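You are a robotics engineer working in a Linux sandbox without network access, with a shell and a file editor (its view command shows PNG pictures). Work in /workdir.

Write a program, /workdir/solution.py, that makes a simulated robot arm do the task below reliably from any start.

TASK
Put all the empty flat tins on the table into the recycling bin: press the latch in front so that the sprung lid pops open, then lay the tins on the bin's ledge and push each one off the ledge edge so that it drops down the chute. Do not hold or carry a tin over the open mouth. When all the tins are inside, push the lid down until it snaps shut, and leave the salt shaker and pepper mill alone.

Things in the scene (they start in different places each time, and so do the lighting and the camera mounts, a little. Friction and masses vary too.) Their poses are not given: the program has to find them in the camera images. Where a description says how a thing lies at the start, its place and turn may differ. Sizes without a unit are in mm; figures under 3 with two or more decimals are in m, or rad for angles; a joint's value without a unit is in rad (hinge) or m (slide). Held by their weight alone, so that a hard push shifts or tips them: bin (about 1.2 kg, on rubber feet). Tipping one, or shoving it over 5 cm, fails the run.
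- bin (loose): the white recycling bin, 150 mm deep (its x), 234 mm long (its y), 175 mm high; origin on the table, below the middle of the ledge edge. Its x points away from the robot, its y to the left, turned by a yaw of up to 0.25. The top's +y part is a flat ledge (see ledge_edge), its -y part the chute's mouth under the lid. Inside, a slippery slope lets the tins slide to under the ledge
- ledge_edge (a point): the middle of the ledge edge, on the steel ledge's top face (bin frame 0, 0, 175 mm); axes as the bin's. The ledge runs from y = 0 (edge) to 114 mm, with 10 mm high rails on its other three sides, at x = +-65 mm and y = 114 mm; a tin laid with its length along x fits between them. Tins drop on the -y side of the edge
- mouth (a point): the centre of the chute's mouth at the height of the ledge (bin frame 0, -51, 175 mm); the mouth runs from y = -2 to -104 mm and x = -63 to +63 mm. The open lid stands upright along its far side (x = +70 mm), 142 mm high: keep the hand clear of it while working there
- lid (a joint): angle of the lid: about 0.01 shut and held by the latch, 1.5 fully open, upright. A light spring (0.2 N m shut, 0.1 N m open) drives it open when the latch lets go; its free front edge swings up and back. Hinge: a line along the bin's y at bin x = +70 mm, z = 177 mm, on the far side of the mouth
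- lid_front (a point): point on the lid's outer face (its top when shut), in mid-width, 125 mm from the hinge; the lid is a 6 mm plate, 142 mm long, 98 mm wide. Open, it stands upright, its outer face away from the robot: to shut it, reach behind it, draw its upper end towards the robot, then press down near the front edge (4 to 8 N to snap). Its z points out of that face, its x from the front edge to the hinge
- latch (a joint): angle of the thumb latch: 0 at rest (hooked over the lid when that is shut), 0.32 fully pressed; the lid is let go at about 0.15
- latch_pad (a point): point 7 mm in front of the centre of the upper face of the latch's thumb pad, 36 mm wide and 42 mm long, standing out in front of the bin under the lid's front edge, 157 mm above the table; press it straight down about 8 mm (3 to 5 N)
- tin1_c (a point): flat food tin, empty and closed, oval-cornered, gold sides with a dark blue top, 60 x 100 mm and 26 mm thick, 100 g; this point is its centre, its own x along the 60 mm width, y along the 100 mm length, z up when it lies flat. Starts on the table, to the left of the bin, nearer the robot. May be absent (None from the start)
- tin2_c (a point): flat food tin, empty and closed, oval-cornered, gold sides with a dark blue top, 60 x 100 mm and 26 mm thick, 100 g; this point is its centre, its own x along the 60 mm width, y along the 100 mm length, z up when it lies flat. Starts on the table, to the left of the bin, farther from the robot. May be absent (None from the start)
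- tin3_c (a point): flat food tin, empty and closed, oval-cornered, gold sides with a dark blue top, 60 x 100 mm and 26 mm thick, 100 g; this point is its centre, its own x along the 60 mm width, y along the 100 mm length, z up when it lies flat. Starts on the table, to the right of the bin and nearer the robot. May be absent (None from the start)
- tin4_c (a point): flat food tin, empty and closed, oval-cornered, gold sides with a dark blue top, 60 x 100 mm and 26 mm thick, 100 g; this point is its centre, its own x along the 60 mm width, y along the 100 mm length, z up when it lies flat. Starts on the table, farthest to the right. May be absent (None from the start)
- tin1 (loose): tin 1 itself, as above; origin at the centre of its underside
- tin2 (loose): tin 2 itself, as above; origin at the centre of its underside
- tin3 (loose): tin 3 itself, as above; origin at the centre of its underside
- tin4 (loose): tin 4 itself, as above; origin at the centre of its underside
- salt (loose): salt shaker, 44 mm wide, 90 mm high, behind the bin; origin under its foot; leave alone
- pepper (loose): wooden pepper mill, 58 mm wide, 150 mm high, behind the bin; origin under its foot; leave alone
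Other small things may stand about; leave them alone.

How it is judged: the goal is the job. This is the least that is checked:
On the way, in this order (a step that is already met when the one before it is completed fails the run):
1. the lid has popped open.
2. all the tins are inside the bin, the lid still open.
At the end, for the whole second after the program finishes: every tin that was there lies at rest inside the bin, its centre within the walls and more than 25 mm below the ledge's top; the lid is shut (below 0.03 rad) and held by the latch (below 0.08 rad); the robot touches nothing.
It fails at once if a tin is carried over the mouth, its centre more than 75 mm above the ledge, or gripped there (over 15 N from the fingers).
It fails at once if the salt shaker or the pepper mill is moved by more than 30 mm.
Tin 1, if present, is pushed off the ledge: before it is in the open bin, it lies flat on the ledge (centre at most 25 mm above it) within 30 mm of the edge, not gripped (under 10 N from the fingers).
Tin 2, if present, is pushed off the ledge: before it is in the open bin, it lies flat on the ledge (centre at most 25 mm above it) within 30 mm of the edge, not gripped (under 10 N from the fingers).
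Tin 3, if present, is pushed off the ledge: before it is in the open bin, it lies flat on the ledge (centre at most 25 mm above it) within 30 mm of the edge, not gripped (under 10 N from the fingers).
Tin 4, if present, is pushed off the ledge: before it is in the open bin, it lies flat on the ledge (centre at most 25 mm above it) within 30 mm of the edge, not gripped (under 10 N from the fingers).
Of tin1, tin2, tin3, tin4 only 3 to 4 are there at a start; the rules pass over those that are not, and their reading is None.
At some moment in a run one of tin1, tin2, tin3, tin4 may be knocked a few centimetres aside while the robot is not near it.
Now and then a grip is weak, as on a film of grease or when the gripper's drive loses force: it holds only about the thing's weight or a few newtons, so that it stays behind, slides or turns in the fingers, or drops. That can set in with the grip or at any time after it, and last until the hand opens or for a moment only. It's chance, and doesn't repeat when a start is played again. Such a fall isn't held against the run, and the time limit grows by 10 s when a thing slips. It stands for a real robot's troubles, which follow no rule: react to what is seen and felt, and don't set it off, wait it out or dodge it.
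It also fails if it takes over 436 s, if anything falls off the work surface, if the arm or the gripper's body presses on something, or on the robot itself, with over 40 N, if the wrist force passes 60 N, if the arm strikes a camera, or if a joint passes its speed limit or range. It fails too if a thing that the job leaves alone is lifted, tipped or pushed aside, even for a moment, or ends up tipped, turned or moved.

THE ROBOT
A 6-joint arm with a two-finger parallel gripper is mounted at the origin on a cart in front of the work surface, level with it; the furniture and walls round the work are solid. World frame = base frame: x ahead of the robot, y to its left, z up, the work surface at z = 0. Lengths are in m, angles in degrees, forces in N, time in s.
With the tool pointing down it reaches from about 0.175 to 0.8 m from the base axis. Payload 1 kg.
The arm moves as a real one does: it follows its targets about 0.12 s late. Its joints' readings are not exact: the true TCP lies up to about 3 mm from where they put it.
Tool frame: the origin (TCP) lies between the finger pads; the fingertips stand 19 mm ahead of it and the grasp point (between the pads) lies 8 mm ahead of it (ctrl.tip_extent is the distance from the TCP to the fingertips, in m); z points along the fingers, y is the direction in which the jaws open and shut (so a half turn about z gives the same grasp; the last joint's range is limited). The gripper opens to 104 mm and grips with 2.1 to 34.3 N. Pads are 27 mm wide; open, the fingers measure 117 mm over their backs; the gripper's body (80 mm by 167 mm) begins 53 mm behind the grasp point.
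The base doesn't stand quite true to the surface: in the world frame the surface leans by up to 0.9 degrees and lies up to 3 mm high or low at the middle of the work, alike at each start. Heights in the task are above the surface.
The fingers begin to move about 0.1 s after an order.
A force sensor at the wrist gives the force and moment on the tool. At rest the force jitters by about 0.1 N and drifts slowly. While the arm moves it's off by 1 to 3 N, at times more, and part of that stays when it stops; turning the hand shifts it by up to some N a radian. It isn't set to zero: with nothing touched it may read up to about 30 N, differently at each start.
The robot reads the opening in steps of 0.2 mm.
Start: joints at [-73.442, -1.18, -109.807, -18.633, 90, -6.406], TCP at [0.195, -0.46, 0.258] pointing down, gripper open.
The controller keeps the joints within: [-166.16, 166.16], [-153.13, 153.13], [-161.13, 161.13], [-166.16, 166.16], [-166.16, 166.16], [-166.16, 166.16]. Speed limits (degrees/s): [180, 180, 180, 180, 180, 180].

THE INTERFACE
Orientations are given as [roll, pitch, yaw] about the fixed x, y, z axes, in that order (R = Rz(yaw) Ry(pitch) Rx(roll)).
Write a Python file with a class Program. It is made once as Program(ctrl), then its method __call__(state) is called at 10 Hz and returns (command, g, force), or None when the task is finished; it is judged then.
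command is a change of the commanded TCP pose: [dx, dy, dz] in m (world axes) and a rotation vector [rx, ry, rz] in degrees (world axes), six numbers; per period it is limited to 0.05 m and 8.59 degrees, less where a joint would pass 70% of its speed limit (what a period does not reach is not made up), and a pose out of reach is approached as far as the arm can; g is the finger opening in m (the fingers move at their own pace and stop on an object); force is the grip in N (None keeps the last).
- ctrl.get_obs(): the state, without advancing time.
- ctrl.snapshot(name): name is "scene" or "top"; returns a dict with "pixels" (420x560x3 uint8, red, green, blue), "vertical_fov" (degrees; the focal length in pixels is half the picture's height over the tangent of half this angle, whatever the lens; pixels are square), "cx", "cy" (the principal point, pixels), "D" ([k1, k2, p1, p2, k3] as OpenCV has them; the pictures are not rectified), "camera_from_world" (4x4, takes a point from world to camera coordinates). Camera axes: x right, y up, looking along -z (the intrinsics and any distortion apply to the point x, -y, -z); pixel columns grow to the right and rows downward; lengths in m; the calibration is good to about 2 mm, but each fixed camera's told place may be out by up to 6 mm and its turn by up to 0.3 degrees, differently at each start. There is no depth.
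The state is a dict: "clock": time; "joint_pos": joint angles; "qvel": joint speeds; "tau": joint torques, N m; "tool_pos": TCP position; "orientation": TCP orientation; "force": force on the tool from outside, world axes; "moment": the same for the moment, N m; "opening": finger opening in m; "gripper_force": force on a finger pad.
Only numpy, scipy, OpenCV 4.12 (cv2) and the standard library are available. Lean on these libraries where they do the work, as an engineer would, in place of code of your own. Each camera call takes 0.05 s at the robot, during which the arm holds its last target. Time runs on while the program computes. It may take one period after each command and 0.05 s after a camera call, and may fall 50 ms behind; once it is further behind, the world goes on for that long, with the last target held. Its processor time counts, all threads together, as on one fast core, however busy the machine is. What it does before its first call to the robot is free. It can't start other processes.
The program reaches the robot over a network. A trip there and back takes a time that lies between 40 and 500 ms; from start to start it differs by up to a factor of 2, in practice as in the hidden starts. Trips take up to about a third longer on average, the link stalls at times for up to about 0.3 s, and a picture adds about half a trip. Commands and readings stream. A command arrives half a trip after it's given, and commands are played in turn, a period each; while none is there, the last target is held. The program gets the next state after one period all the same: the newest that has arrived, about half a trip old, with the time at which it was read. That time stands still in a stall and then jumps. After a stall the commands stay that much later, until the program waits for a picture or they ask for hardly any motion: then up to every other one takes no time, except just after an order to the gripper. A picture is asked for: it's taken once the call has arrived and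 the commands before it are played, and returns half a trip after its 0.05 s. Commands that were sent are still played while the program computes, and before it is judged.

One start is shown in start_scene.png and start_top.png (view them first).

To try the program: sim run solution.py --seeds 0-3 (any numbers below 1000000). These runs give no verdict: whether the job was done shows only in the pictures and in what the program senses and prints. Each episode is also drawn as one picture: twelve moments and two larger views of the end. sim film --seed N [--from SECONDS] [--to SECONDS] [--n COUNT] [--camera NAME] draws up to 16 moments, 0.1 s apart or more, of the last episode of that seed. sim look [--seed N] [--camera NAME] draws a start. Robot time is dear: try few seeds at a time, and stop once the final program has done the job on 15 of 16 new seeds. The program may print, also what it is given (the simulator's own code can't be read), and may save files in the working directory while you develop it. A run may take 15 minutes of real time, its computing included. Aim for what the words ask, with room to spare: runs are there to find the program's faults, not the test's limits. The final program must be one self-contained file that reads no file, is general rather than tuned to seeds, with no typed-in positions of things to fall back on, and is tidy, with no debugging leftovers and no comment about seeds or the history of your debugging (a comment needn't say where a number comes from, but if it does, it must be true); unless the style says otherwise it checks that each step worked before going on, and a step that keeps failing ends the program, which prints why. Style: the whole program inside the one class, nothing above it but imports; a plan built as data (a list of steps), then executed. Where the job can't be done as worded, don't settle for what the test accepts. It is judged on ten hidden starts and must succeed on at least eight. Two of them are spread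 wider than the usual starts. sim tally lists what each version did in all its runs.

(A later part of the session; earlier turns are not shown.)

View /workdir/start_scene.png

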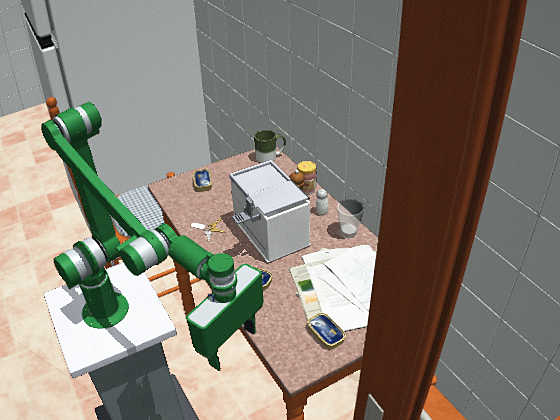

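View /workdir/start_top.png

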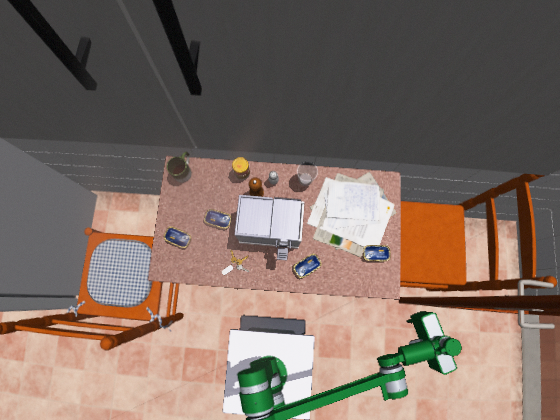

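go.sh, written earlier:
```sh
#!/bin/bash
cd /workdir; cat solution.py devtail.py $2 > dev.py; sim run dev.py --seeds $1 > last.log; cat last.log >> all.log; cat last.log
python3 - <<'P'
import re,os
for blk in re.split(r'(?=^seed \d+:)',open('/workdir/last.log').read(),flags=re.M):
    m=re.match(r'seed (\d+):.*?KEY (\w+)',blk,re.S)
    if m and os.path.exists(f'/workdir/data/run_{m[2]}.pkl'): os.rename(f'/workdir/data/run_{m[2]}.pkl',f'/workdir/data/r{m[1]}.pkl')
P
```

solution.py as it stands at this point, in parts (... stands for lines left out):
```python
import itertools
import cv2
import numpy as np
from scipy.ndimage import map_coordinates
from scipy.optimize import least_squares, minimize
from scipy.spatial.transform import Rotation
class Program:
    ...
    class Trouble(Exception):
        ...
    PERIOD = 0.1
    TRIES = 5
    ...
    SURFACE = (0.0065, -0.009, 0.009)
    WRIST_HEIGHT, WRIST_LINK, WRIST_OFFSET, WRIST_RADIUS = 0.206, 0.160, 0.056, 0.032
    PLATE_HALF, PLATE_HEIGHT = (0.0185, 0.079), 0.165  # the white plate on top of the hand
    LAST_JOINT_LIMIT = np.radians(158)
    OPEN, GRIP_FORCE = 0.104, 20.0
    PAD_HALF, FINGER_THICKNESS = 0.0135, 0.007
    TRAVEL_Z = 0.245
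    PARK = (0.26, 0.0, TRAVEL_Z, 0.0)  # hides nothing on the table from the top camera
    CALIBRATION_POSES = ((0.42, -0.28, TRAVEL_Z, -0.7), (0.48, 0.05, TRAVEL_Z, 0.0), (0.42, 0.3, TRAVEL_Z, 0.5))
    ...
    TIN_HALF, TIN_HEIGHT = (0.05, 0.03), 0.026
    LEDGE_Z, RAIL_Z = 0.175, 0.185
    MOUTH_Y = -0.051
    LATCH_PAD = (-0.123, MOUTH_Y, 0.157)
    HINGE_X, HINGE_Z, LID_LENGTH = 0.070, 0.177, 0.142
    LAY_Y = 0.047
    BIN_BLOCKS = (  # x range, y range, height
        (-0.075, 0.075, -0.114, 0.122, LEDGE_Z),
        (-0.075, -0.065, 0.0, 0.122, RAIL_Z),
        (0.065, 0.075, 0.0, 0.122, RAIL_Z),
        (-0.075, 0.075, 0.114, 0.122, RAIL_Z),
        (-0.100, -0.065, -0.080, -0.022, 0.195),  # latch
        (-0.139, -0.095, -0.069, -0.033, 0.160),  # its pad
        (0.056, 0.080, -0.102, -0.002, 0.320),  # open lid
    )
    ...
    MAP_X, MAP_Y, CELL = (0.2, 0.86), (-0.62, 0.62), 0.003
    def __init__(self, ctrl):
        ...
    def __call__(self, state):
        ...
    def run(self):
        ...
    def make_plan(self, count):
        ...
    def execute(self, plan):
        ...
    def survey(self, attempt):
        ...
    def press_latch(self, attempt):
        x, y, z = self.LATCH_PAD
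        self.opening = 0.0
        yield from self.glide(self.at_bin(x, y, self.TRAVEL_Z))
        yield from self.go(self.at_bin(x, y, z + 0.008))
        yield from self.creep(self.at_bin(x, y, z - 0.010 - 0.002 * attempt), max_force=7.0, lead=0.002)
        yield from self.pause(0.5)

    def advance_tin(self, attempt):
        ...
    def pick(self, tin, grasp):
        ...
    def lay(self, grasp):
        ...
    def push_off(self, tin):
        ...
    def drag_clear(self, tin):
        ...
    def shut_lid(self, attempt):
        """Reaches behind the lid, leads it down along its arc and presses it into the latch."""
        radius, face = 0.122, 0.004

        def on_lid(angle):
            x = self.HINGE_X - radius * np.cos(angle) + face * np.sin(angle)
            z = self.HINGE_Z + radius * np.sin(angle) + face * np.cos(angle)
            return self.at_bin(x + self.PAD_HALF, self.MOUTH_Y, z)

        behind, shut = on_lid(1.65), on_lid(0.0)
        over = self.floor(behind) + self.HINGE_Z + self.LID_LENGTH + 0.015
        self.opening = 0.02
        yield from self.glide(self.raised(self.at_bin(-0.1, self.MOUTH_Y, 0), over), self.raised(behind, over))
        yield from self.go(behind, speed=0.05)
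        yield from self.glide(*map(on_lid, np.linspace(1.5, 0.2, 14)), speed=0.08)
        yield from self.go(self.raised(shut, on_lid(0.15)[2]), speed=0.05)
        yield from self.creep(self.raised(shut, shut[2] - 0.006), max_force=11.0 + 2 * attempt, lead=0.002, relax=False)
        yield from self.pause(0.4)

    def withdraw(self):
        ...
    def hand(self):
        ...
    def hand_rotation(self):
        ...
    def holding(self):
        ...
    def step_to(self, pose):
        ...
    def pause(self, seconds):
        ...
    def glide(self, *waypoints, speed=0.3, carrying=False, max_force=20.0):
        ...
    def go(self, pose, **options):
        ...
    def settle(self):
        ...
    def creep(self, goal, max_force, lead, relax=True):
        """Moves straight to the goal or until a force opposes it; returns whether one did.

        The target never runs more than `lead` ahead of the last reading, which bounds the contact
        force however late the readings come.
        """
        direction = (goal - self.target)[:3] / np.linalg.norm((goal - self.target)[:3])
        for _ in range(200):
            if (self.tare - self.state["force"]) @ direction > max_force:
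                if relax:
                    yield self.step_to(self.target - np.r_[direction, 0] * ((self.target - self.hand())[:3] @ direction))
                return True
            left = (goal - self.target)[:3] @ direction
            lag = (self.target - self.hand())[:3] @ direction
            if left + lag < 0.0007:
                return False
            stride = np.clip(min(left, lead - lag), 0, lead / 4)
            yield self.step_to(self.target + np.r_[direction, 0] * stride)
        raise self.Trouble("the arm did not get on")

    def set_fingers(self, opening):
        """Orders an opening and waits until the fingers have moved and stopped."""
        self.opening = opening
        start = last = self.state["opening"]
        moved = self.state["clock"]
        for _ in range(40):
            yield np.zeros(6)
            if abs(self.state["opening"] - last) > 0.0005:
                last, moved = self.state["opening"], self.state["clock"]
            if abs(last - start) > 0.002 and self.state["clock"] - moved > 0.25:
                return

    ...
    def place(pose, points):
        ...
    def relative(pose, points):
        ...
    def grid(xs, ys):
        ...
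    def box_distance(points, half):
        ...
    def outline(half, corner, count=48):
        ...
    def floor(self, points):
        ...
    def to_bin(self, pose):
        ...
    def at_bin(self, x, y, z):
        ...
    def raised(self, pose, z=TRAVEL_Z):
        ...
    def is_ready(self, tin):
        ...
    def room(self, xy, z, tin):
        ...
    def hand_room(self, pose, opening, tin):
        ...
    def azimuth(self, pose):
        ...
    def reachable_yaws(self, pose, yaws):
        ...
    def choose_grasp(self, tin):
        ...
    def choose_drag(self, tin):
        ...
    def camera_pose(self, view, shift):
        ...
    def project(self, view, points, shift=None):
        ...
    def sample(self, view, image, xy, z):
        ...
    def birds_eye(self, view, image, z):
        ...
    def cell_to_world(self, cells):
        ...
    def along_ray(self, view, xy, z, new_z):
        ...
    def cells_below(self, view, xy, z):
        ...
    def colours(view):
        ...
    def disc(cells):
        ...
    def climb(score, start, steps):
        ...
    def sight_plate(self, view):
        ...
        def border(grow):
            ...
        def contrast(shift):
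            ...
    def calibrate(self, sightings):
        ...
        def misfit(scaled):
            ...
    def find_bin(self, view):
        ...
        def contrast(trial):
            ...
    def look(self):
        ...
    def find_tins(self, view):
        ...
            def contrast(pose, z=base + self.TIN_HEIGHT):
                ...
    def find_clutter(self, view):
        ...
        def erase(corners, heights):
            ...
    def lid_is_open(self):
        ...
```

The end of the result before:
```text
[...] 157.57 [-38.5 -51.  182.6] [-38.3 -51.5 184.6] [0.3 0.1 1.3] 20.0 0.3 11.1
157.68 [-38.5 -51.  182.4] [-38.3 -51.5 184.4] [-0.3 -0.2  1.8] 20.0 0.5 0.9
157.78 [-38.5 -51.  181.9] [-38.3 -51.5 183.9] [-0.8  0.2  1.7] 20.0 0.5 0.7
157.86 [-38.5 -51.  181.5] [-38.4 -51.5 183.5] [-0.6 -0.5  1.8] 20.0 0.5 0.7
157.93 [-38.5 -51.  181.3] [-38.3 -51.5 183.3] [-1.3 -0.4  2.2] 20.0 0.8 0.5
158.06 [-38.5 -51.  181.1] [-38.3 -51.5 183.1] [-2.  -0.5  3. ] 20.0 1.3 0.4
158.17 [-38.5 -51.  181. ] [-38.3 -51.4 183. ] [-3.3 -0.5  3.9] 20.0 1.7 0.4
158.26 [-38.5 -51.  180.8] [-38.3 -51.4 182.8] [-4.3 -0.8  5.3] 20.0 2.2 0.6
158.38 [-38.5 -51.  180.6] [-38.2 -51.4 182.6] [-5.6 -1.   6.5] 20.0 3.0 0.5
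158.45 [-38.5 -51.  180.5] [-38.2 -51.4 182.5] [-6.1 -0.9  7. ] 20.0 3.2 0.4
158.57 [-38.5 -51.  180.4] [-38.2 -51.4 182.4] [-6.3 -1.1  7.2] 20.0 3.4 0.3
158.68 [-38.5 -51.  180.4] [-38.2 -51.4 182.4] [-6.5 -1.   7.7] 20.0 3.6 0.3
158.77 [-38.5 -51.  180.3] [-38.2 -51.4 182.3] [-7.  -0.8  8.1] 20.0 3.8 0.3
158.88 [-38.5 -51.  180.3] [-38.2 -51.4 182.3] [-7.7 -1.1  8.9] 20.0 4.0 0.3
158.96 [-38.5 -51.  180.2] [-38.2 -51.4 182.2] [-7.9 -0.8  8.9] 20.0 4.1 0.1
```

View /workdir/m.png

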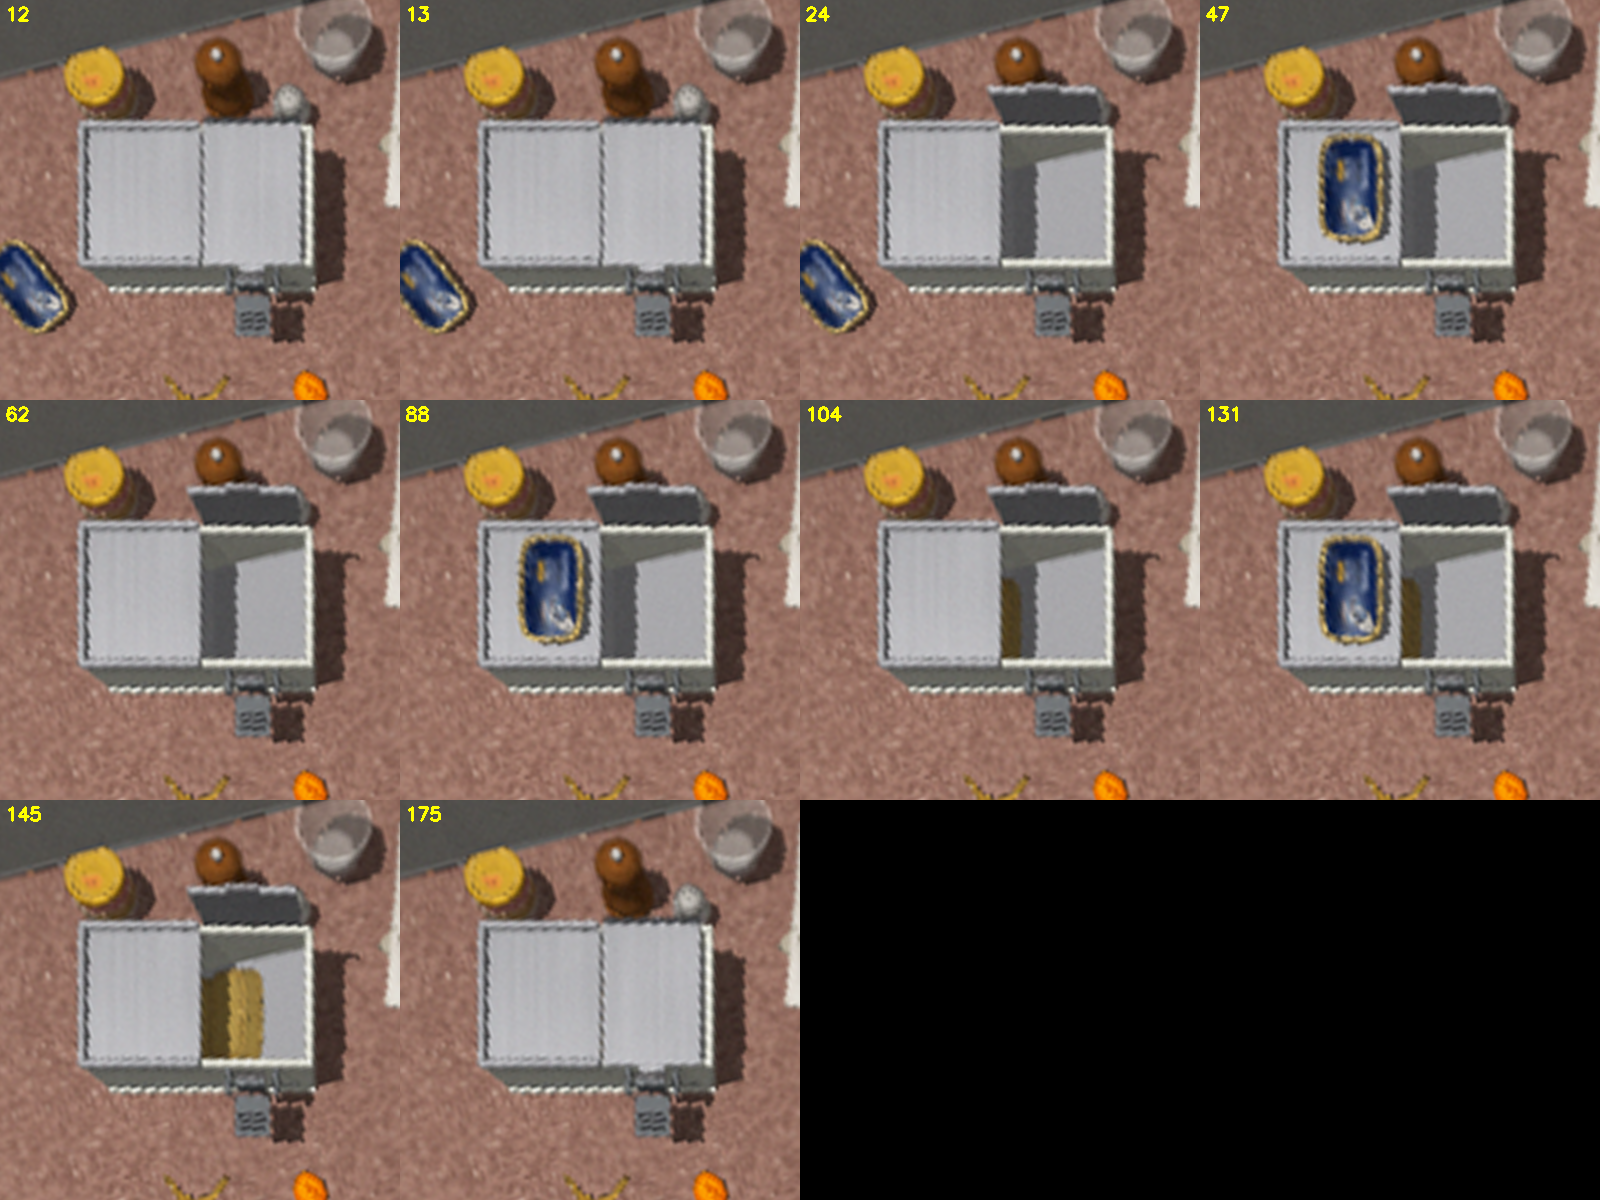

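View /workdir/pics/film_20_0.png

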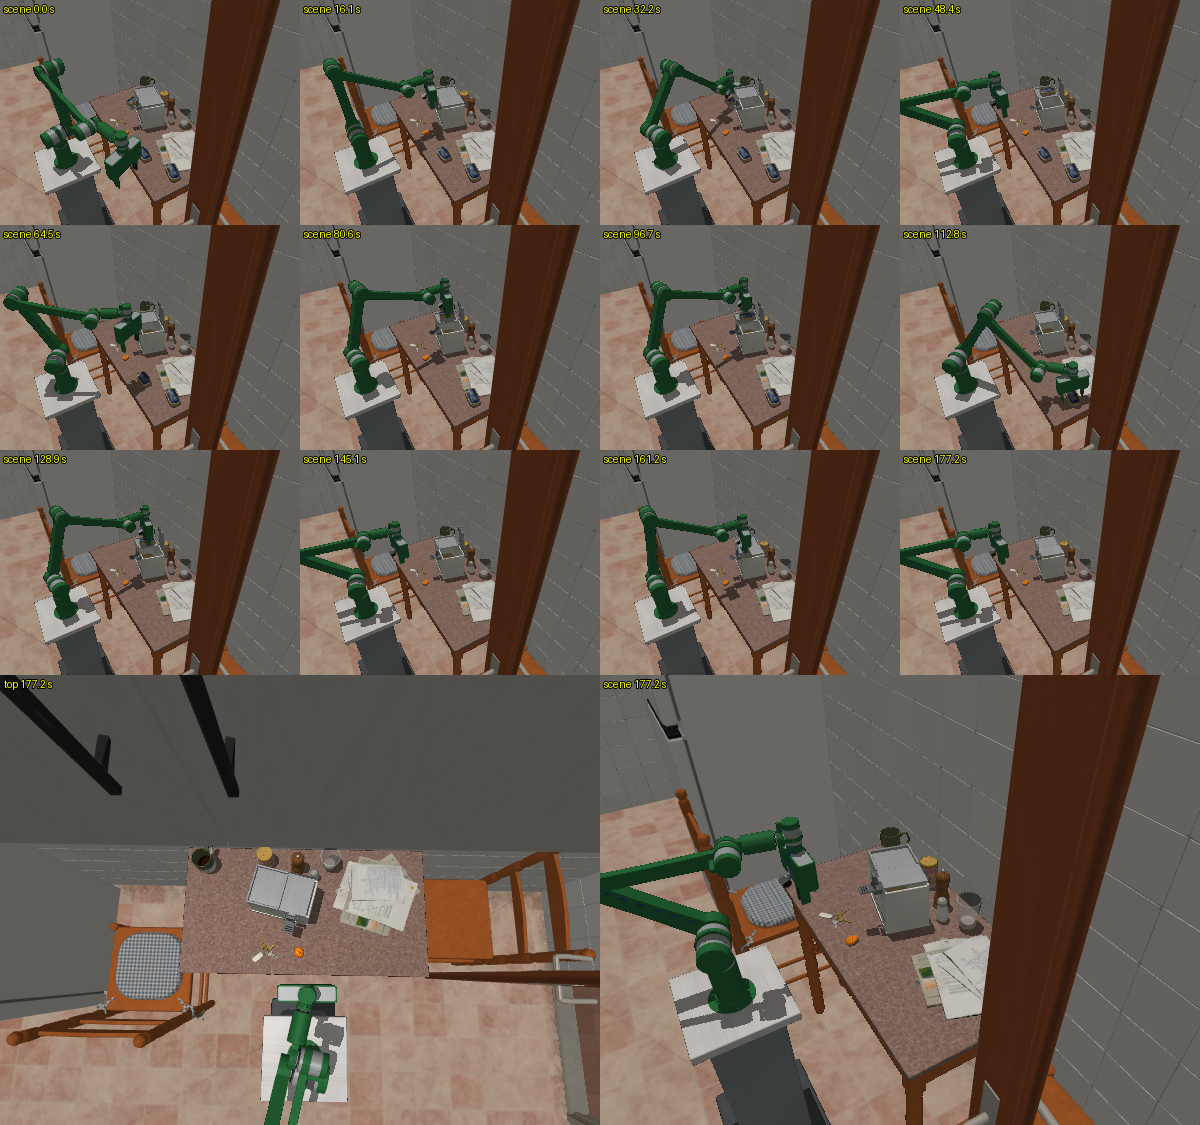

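```bash
cd /workdir; cat > ed.py <<'E'
s=open('/workdir/solution.py').read()
def rep(a,b):
    global s
    assert s.count(a)==1,a
    s=s.replace(a,b)
def between(a,b,new):
    global s
    i=s.index(a);j=s.index(b,i) if b else len(s)
    s=s[:i]+new+s[j:]
def save(): open('/workdir/solution.py','w').write(s)
E
python3 - <<'E'
from ed import *
between('''        direction = (goal - self.target)[:3] /''','''    def set_fingers''','''        way = np.r_[(goal - self.target)[:3], 0] / np.linalg.norm((goal - self.target)[:3])
        reached, moved = self.hand() @ way, self.state["clock"]
        while (goal - self.hand()) @ way > 0.0007:
            if self.hand() @ way > reached + 0.0003:
                reached, moved = self.hand() @ way, self.state["clock"]
            lag = (self.target - self.hand()) @ way
            if (self.tare - self.state["force"]) @ way[:3] > max_force or self.state["clock"] - moved > 2.0:
                if relax:
                    yield self.step_to(self.target - lag * way)
                return True
            stride = np.clip(min((goal - self.target) @ way, lead - lag), 0, lead / 4)
            yield self.step_to(self.target + stride * way)
        return False

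''')
rep("Moves straight to the goal or until a force opposes it; returns whether one did.","Moves straight to the goal or until something stops the hand; returns whether something did.")
rep("max_force=7.0, lead=0.002)\n        yield from self.pause(0.5)","max_force=5.5 + attempt, lead=0.002)\n        yield from self.pause(0.5)")
rep("max_force=11.0 + 2 * attempt, lead=0.002, relax=False)\n        yield from self.pause(0.4)","max_force=12.0 + 2 * attempt, lead=0.0035)")
rep("self.raised(shut, on_lid(0.15)[2])","self.raised(shut, on_lid(0.17)[2])")
rep("np.linspace(1.5, 0.2, 14)","np.linspace(1.5, 0.25, 14)")
save()
E
cat > t_scene.py <<'E'
_P2=Program
class Program(_P2):
    def look(s):
        super().look()
        if len(s.tins)<=1: s.ctrl.snapshot('scene')
E
sim run --help >/dev/null; time ./go.sh 2,4,9 t_scene.py
```

```text
seed 2: ran (184.62 s, 1.04 s of it while the program computed)
  peaks (forces smoothed over 0.04 s; joint_speed as a share of its limit): {'wrist_N': 17.86, 'joint_speed': 0.52}
  printed:
      0.0 s: find the bin and the tins
    KEY 01f6c714
       cal 3 [-2.3  0.2 -2.3  0.4 -2.1 -3.7] [array([-0.04, -0.19]), array([-0.05,  0.15]), array([0.1, 0.1])]
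          see [(-45, 234, 34, 't', 1.5), (-127, 367, -89, 't', 1.6), (-42, -362, 85, 't', 1.6), (-116, -166, -52, 't', 1.6)] False
     11.6 s: open the lid
          creep True [-122.6  -51.   151.1] [-4.   0.4  5.5] 3.9
          see [(-45, 234, 34, 't', 1.5), (-127, 367, -89, 't', 1.6), (-42, -362, 85, 't', 1.6), (-116, -166, -52, 't', 1.6)] True
     20.6 s: lay tin 1 of 4 on the ledge
          creep False [-44.8 234.4   8.6] [0.3 0.3 0.2] 4.2
          creep True [  1.1  46.9 183.3] [-1.   0.6  6.6] 4.0
          see [(1, 47, 0, 'L', 1.7), (-127, 367, -89, 't', 1.6), (-42, -362, 84, 't', 1.6), (-116, -166, -52, 't', 1.6)] True
     41.4 s: push tin 1 of 4 off the ledge
          creep False [  1.2  95.7 188.3] [-0.5  0.1 -0.2] 3.0
          creep False [  1.3  -0.4 188. ] [-0.1  0.5 -0. ] 4.0
          see [(-127, 367, -89, 't', 1.6), (-42, -362, 84, 't', 1.6), (-116, -166, -52, 't', 1.6)] True
     53.6 s: lay tin 2 of 4 on the ledge
          creep True [ -40.9 -363.4   26.3] [-2.1  3.7 11.5] 1.9
             a finger met something on the way down
          see [(-127, 367, -89, 't', 1.6), (-78, -336, 85, 't', 1.7), (-116, -166, -52, 't', 1.6)] True
     62.7 s: lay tin 2 of 4 on the ledge (try 2)
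          creep False [ -78.4 -335.7    8.3] [-0.2 -0.2  0.1] 3.9
          creep True [  1.   46.9 183.3] [-1.6  1.   6. ] 3.6
          see [(-1, 47, 1, 'L', 1.7), (-127, 367, -89, 't', 1.6), (-116, -166, -52, 't', 1.6)] True
     86.5 s: push tin 2 of 4 off the ledge
          creep False [ -1.2  95.6 188.4] [ 0.9 -0.2 -0.2] 3.0
          creep False [ -1.   -0.4 188. ] [ 0.6 -0.4  0.2] 4.1
          see [(-127, 367, -89, 't', 1.6), (-116, -166, -52, 't', 1.6)] True
     98.8 s: lay tin 3 of 4 on the ledge
          creep False [-127.4  367.3    8.6] [0.4 0.2 0.1] 4.1
          creep True [  1.   47.3 183.5] [-1.4 -0.4  6.2] 3.7
          see [(0, 47, 0, 'L', 1.7), (-116, -166, -52, 't', 1.6)] True
    121.4 s: push tin 3 of 4 off the ledge
          creep False [ -0.4  95.7 188.2] [-0.  -0.2  0.2] 3.0
          creep False [ -0.3  -0.4 188. ] [ 0.3 -0.9 -0.1] 4.2
          see [(-116, -166, -52, 't', 1.6)] True
    133.8 s: lay tin 4 of 4 on the ledge
          creep False [-116.3 -189.1    8.4] [ 1.1 -0.6 -0.3] 4.0
          creep True [ 18.8  47.5 183.6] [-1.  -1.   6.2] 4.0
          see [(-1, 48, -2, 'L', 1.7)] True
    156.5 s: push tin 4 of 4 off the ledge
          creep False [ -0.5  96.9 188.2] [-0.3  0.2 -0.5] 3.0
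          creep False [ -0.4  -0.5 188. ] [0.3 0.4 0.1] 4.0
          see [] True
    169.1 s: shut the lid
          creep True [-37.8 -50.6 181.8] [-12.5   1.8  12.3] 3.9
          see [] False
    done: the tins are in the bin and the lid is shut
seed 4: ran (237.72 s, 1.07 s of it while the program computed)
  peaks (forces smoothed over 0.04 s; joint_speed as a share of its limit): {'wrist_N': 19.27, 'joint_speed': 0.52}
  printed:
      0.0 s: find the bin and the tins
    KEY 024b618e
       cal 3 [ 2.2 -0.3  3.9  0.8  1.9 -6. ] [array([ 0.13, -0.33]), array([-0.02,  0.08]), array([-0.11,  0.19])]
          see [(4, 250, 88, 't', 1.6), (-123, 182, 73, 't', 1.6), (11, -542, -90, 't', 1.5), (-90, -323, 76, 't', 1.6)] False
     14.2 s: open the lid
          creep True [-122.7  -50.9  151.8] [-2.   1.   5.4] 5.1
          see [(4, 250, 88, 't', 1.6), (-123, 182, 73, 't', 1.6), (11, -542, -89, 't', 1.5), (-90, -323, 76, 't', 1.6)] True
     24.8 s: lay tin 1 of 4 on the ledge
          creep False [-122.5  181.7    8.5] [ 0.3 -0.1  0.2] 5.7
          creep True [  0.7  47.1 183.3] [-1.2 -0.3  5.4] 5.2
          see [(4, 250, 88, 't', 1.6), (2, 46, 0, 'L', 1.7), (11, -542, -90, 't', 1.5), (-90, -323, 76, 't', 1.6)] True
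     50.1 s: push tin 1 of 4 off the ledge
          creep False [  2.1  94.9 188.3] [ 0.2 -0.1 -0.3] 4.4
          creep False [  2.3  -0.4 188. ] [ 0.  -0.1 -0.5] 5.7
          see [(4, 250, 88, 't', 1.6), (11, -542, -90, 't', 1.5), (-90, -323, 76, 't', 1.6)] True
     66.5 s: lay tin 2 of 4 on the ledge
          creep False [ -90.3 -322.9    8.4] [-0.1 -0.1  0.5] 5.7
          creep True [  0.8  47.1 183.5] [-1.2  0.1  5.2] 5.1
          see [(4, 250, 88, 't', 1.6), (0, 46, 1, 'L', 1.6), (11, -542, -90, 't', 1.5)] True
     94.5 s: push tin 2 of 4 off the ledge
          creep False [ -0.4  94.7 188.6] [-0.2  0.4  0.1] 4.3
          creep False [ -0.2   0.3 188. ] [ 0.   0.2 -0.3] 5.6
          see [(4, 250, 88, 't', 1.6), (11, -542, -90, 't', 1.5)] True
    110.8 s: lay tin 3 of 4 on the ledge
          creep False [  11.3 -541.9    8.6] [-0.3 -0.  -0.5] 5.5
          creep True [  0.8  47.4 183.6] [-1.  -0.9  4.8] 5.0
          see [(4, 250, 88, 't', 1.6), (1, 46, 1, 'L', 1.7)] True
    141.2 s: push tin 3 of 4 off the ledge
          creep False [  0.8  94.8 188.7] [-0.2  0.4  0.5] 4.4
          creep False [  1.   -0.4 188. ] [-0.   0.2 -0.1] 5.8
          see [(4, 250, 88, 't', 1.6)] True
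    157.6 s: lay tin 4 of 4 on the ledge
             no room to grasp the tin: dragging it clear
          creep True [  4.3 250.5  25.5] [-1.6 -1.1  5. ] 3.6
          see [(-67, 249, -81, 't', 1.7)] True
    175.8 s: lay tin 4 of 4 on the ledge (try 2)
          creep False [-67.  249.    8.5] [ 0.2 -0.2 -0.3] 5.7
          creep True [  0.7  47.3 183.6] [-0.5 -0.4  4.6] 4.9
          see [(-3, 46, 0, 'L', 1.7)] True
    201.8 s: push tin 4 of 4 off the ledge
          creep False [ -2.9  94.8 188.6] [ 0.2 -0.1  0.4] 4.2
          creep False [ -2.7  -0.3 188. ] [-0.3 -0.4 -0.5] 5.6
          see [] True
    218.3 s: shut the lid
          creep True [-37.9 -51.5 181.6] [-14.   -1.8  12.5] 5.3
          see [] False
    done: the tins are in the bin and the lid is shut
seed 9: ran (233.85 s, 0.72 s of it while the program computed)
  peaks (forces smoothed over 0.04 s; joint_speed as a share of its limit): {'wrist_N': 16.99, 'joint_speed': 0.57}
  printed:
      0.0 s: find the bin and the tins
    KEY 016d71ce
       cal 3 [-3.8 -0.7 -0.2  1.2 -3.1 -4.5] [array([ 0.06, -0.21]), array([-0.04,  0.12]), array([-0.02,  0.17])]
          see [(13, 187, -8, 't', 1.5), (-36, 374, -52, 't', 1.5), (-209, -187, 90, 't', 1.6), (-291, -350, 74, 't', 1.5)] False
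     13.8 s: open the lid
          creep True [-122.5  -51.1  150.4] [-3.8  0.5  6.4] 5.9
          see [(13, 187, -8, 't', 1.5), (-36, 374, -52, 't', 1.5), (-209, -187, 90, 't', 1.6), (-291, -350, 74, 't', 1.5)] True
     25.7 s: lay tin 1 of 4 on the ledge
          creep False [-36.  374.5   8.4] [-0.7 -0.1 -0. ] 5.5
          creep True [  0.8  47.  183.5] [-0.9 -0.5  5. ] 5.0
          see [(-1, 46, 1, 'L', 1.6), (13, 187, -8, 't', 1.5), (-209, -187, 90, 't', 1.6), (-342, -297, 74, 't', 1.6)] True
     51.8 s: push tin 1 of 4 off the ledge
          creep False [ -1.   95.  188.6] [-0.   0.4  0.2] 4.3
          creep False [-1.200e+00  1.000e-01  1.879e+02] [ 0.   0.1 -0. ] 5.6
          see [(13, 187, -8, 't', 1.5), (-209, -187, 90, 't', 1.6), (-342, -297, 74, 't', 1.6)] True
     67.8 s: lay tin 2 of 4 on the ledge
          creep False [-341.7 -297.3    8.7] [-0.3  0.2  0.3] 5.7
          creep True [  0.7  46.9 183.2] [-1.2  0.6  4.5] 4.9
          see [(-1, 46, 1, 'L', 1.7), (13, 187, -8, 't', 1.5), (-209, -187, 90, 't', 1.6)] True
     96.2 s: push tin 2 of 4 off the ledge
          creep False [ -1.5  94.9 188.5] [-0.5  0.6 -0.2] 4.2
          creep False [ -1.7   0.4 187.8] [-0.7  0.5 -0.4] 5.5
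          see [(13, 187, -8, 't', 1.5), (-209, -187, 90, 't', 1.6)] True
    112.0 s: lay tin 3 of 4 on the ledge
          creep False [-209.  -186.7    8.5] [ 0.2 -0.1  0.2] 5.5
          creep True [  0.7  47.1 183.4] [-1.3 -0.2  5.3] 4.9
          see [(-2, 46, 1, 'L', 1.6), (13, 187, -8, 't', 1.5)] True
    139.8 s: push tin 3 of 4 off the ledge
          creep False [ -1.5  95.2 188.6] [ 0.6  0.1 -0.1] 4.2
          creep False [ -1.8   0.7 187.8] [ 1.3  0.5 -0.6] 5.5
          see [(13, 187, -8, 't', 1.5)] True
    155.6 s: lay tin 4 of 4 on the ledge
             no room to grasp the tin: dragging it clear
          creep True [ 13.8 187.6  25.6] [-2.2 -0.8  5.7] 3.6
          see [(-25, 252, -9, 't', 1.5)] True
    171.2 s: lay tin 4 of 4 on the ledge (try 2)
          creep False [-25.3 252.3   8.5] [0.  0.5 0.5] 5.5
          creep True [  0.8  47.  183.3] [-1.  -0.3  5.4] 5.0
          see [(1, 46, 1, 'L', 1.6)] True
    196.1 s: push tin 4 of 4 off the ledge
          creep False [  1.   95.2 188.3] [ 0.2  0.2 -0.1] 4.4
          creep False [  0.7   0.5 187.8] [ 0.2  0.2 -0.1] 5.6
          see [] True
    212.8 s: shut the lid
          creep True [-37.8 -49.9 181.7] [-12.3   1.3  11.1] 7.4
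          see [] False
    done: the tins are in the bin and the lid is shut
seed 2 drawn, picture: /workdir/pics/film_23_2.png
seed 4 drawn, picture: /workdir/pics/film_23_4.png
seed 9 drawn, picture: /workdir/pics/film_23_9.png
3 run

real	7m36.557s
user	0m0.095s
sys	0m0.025s
```

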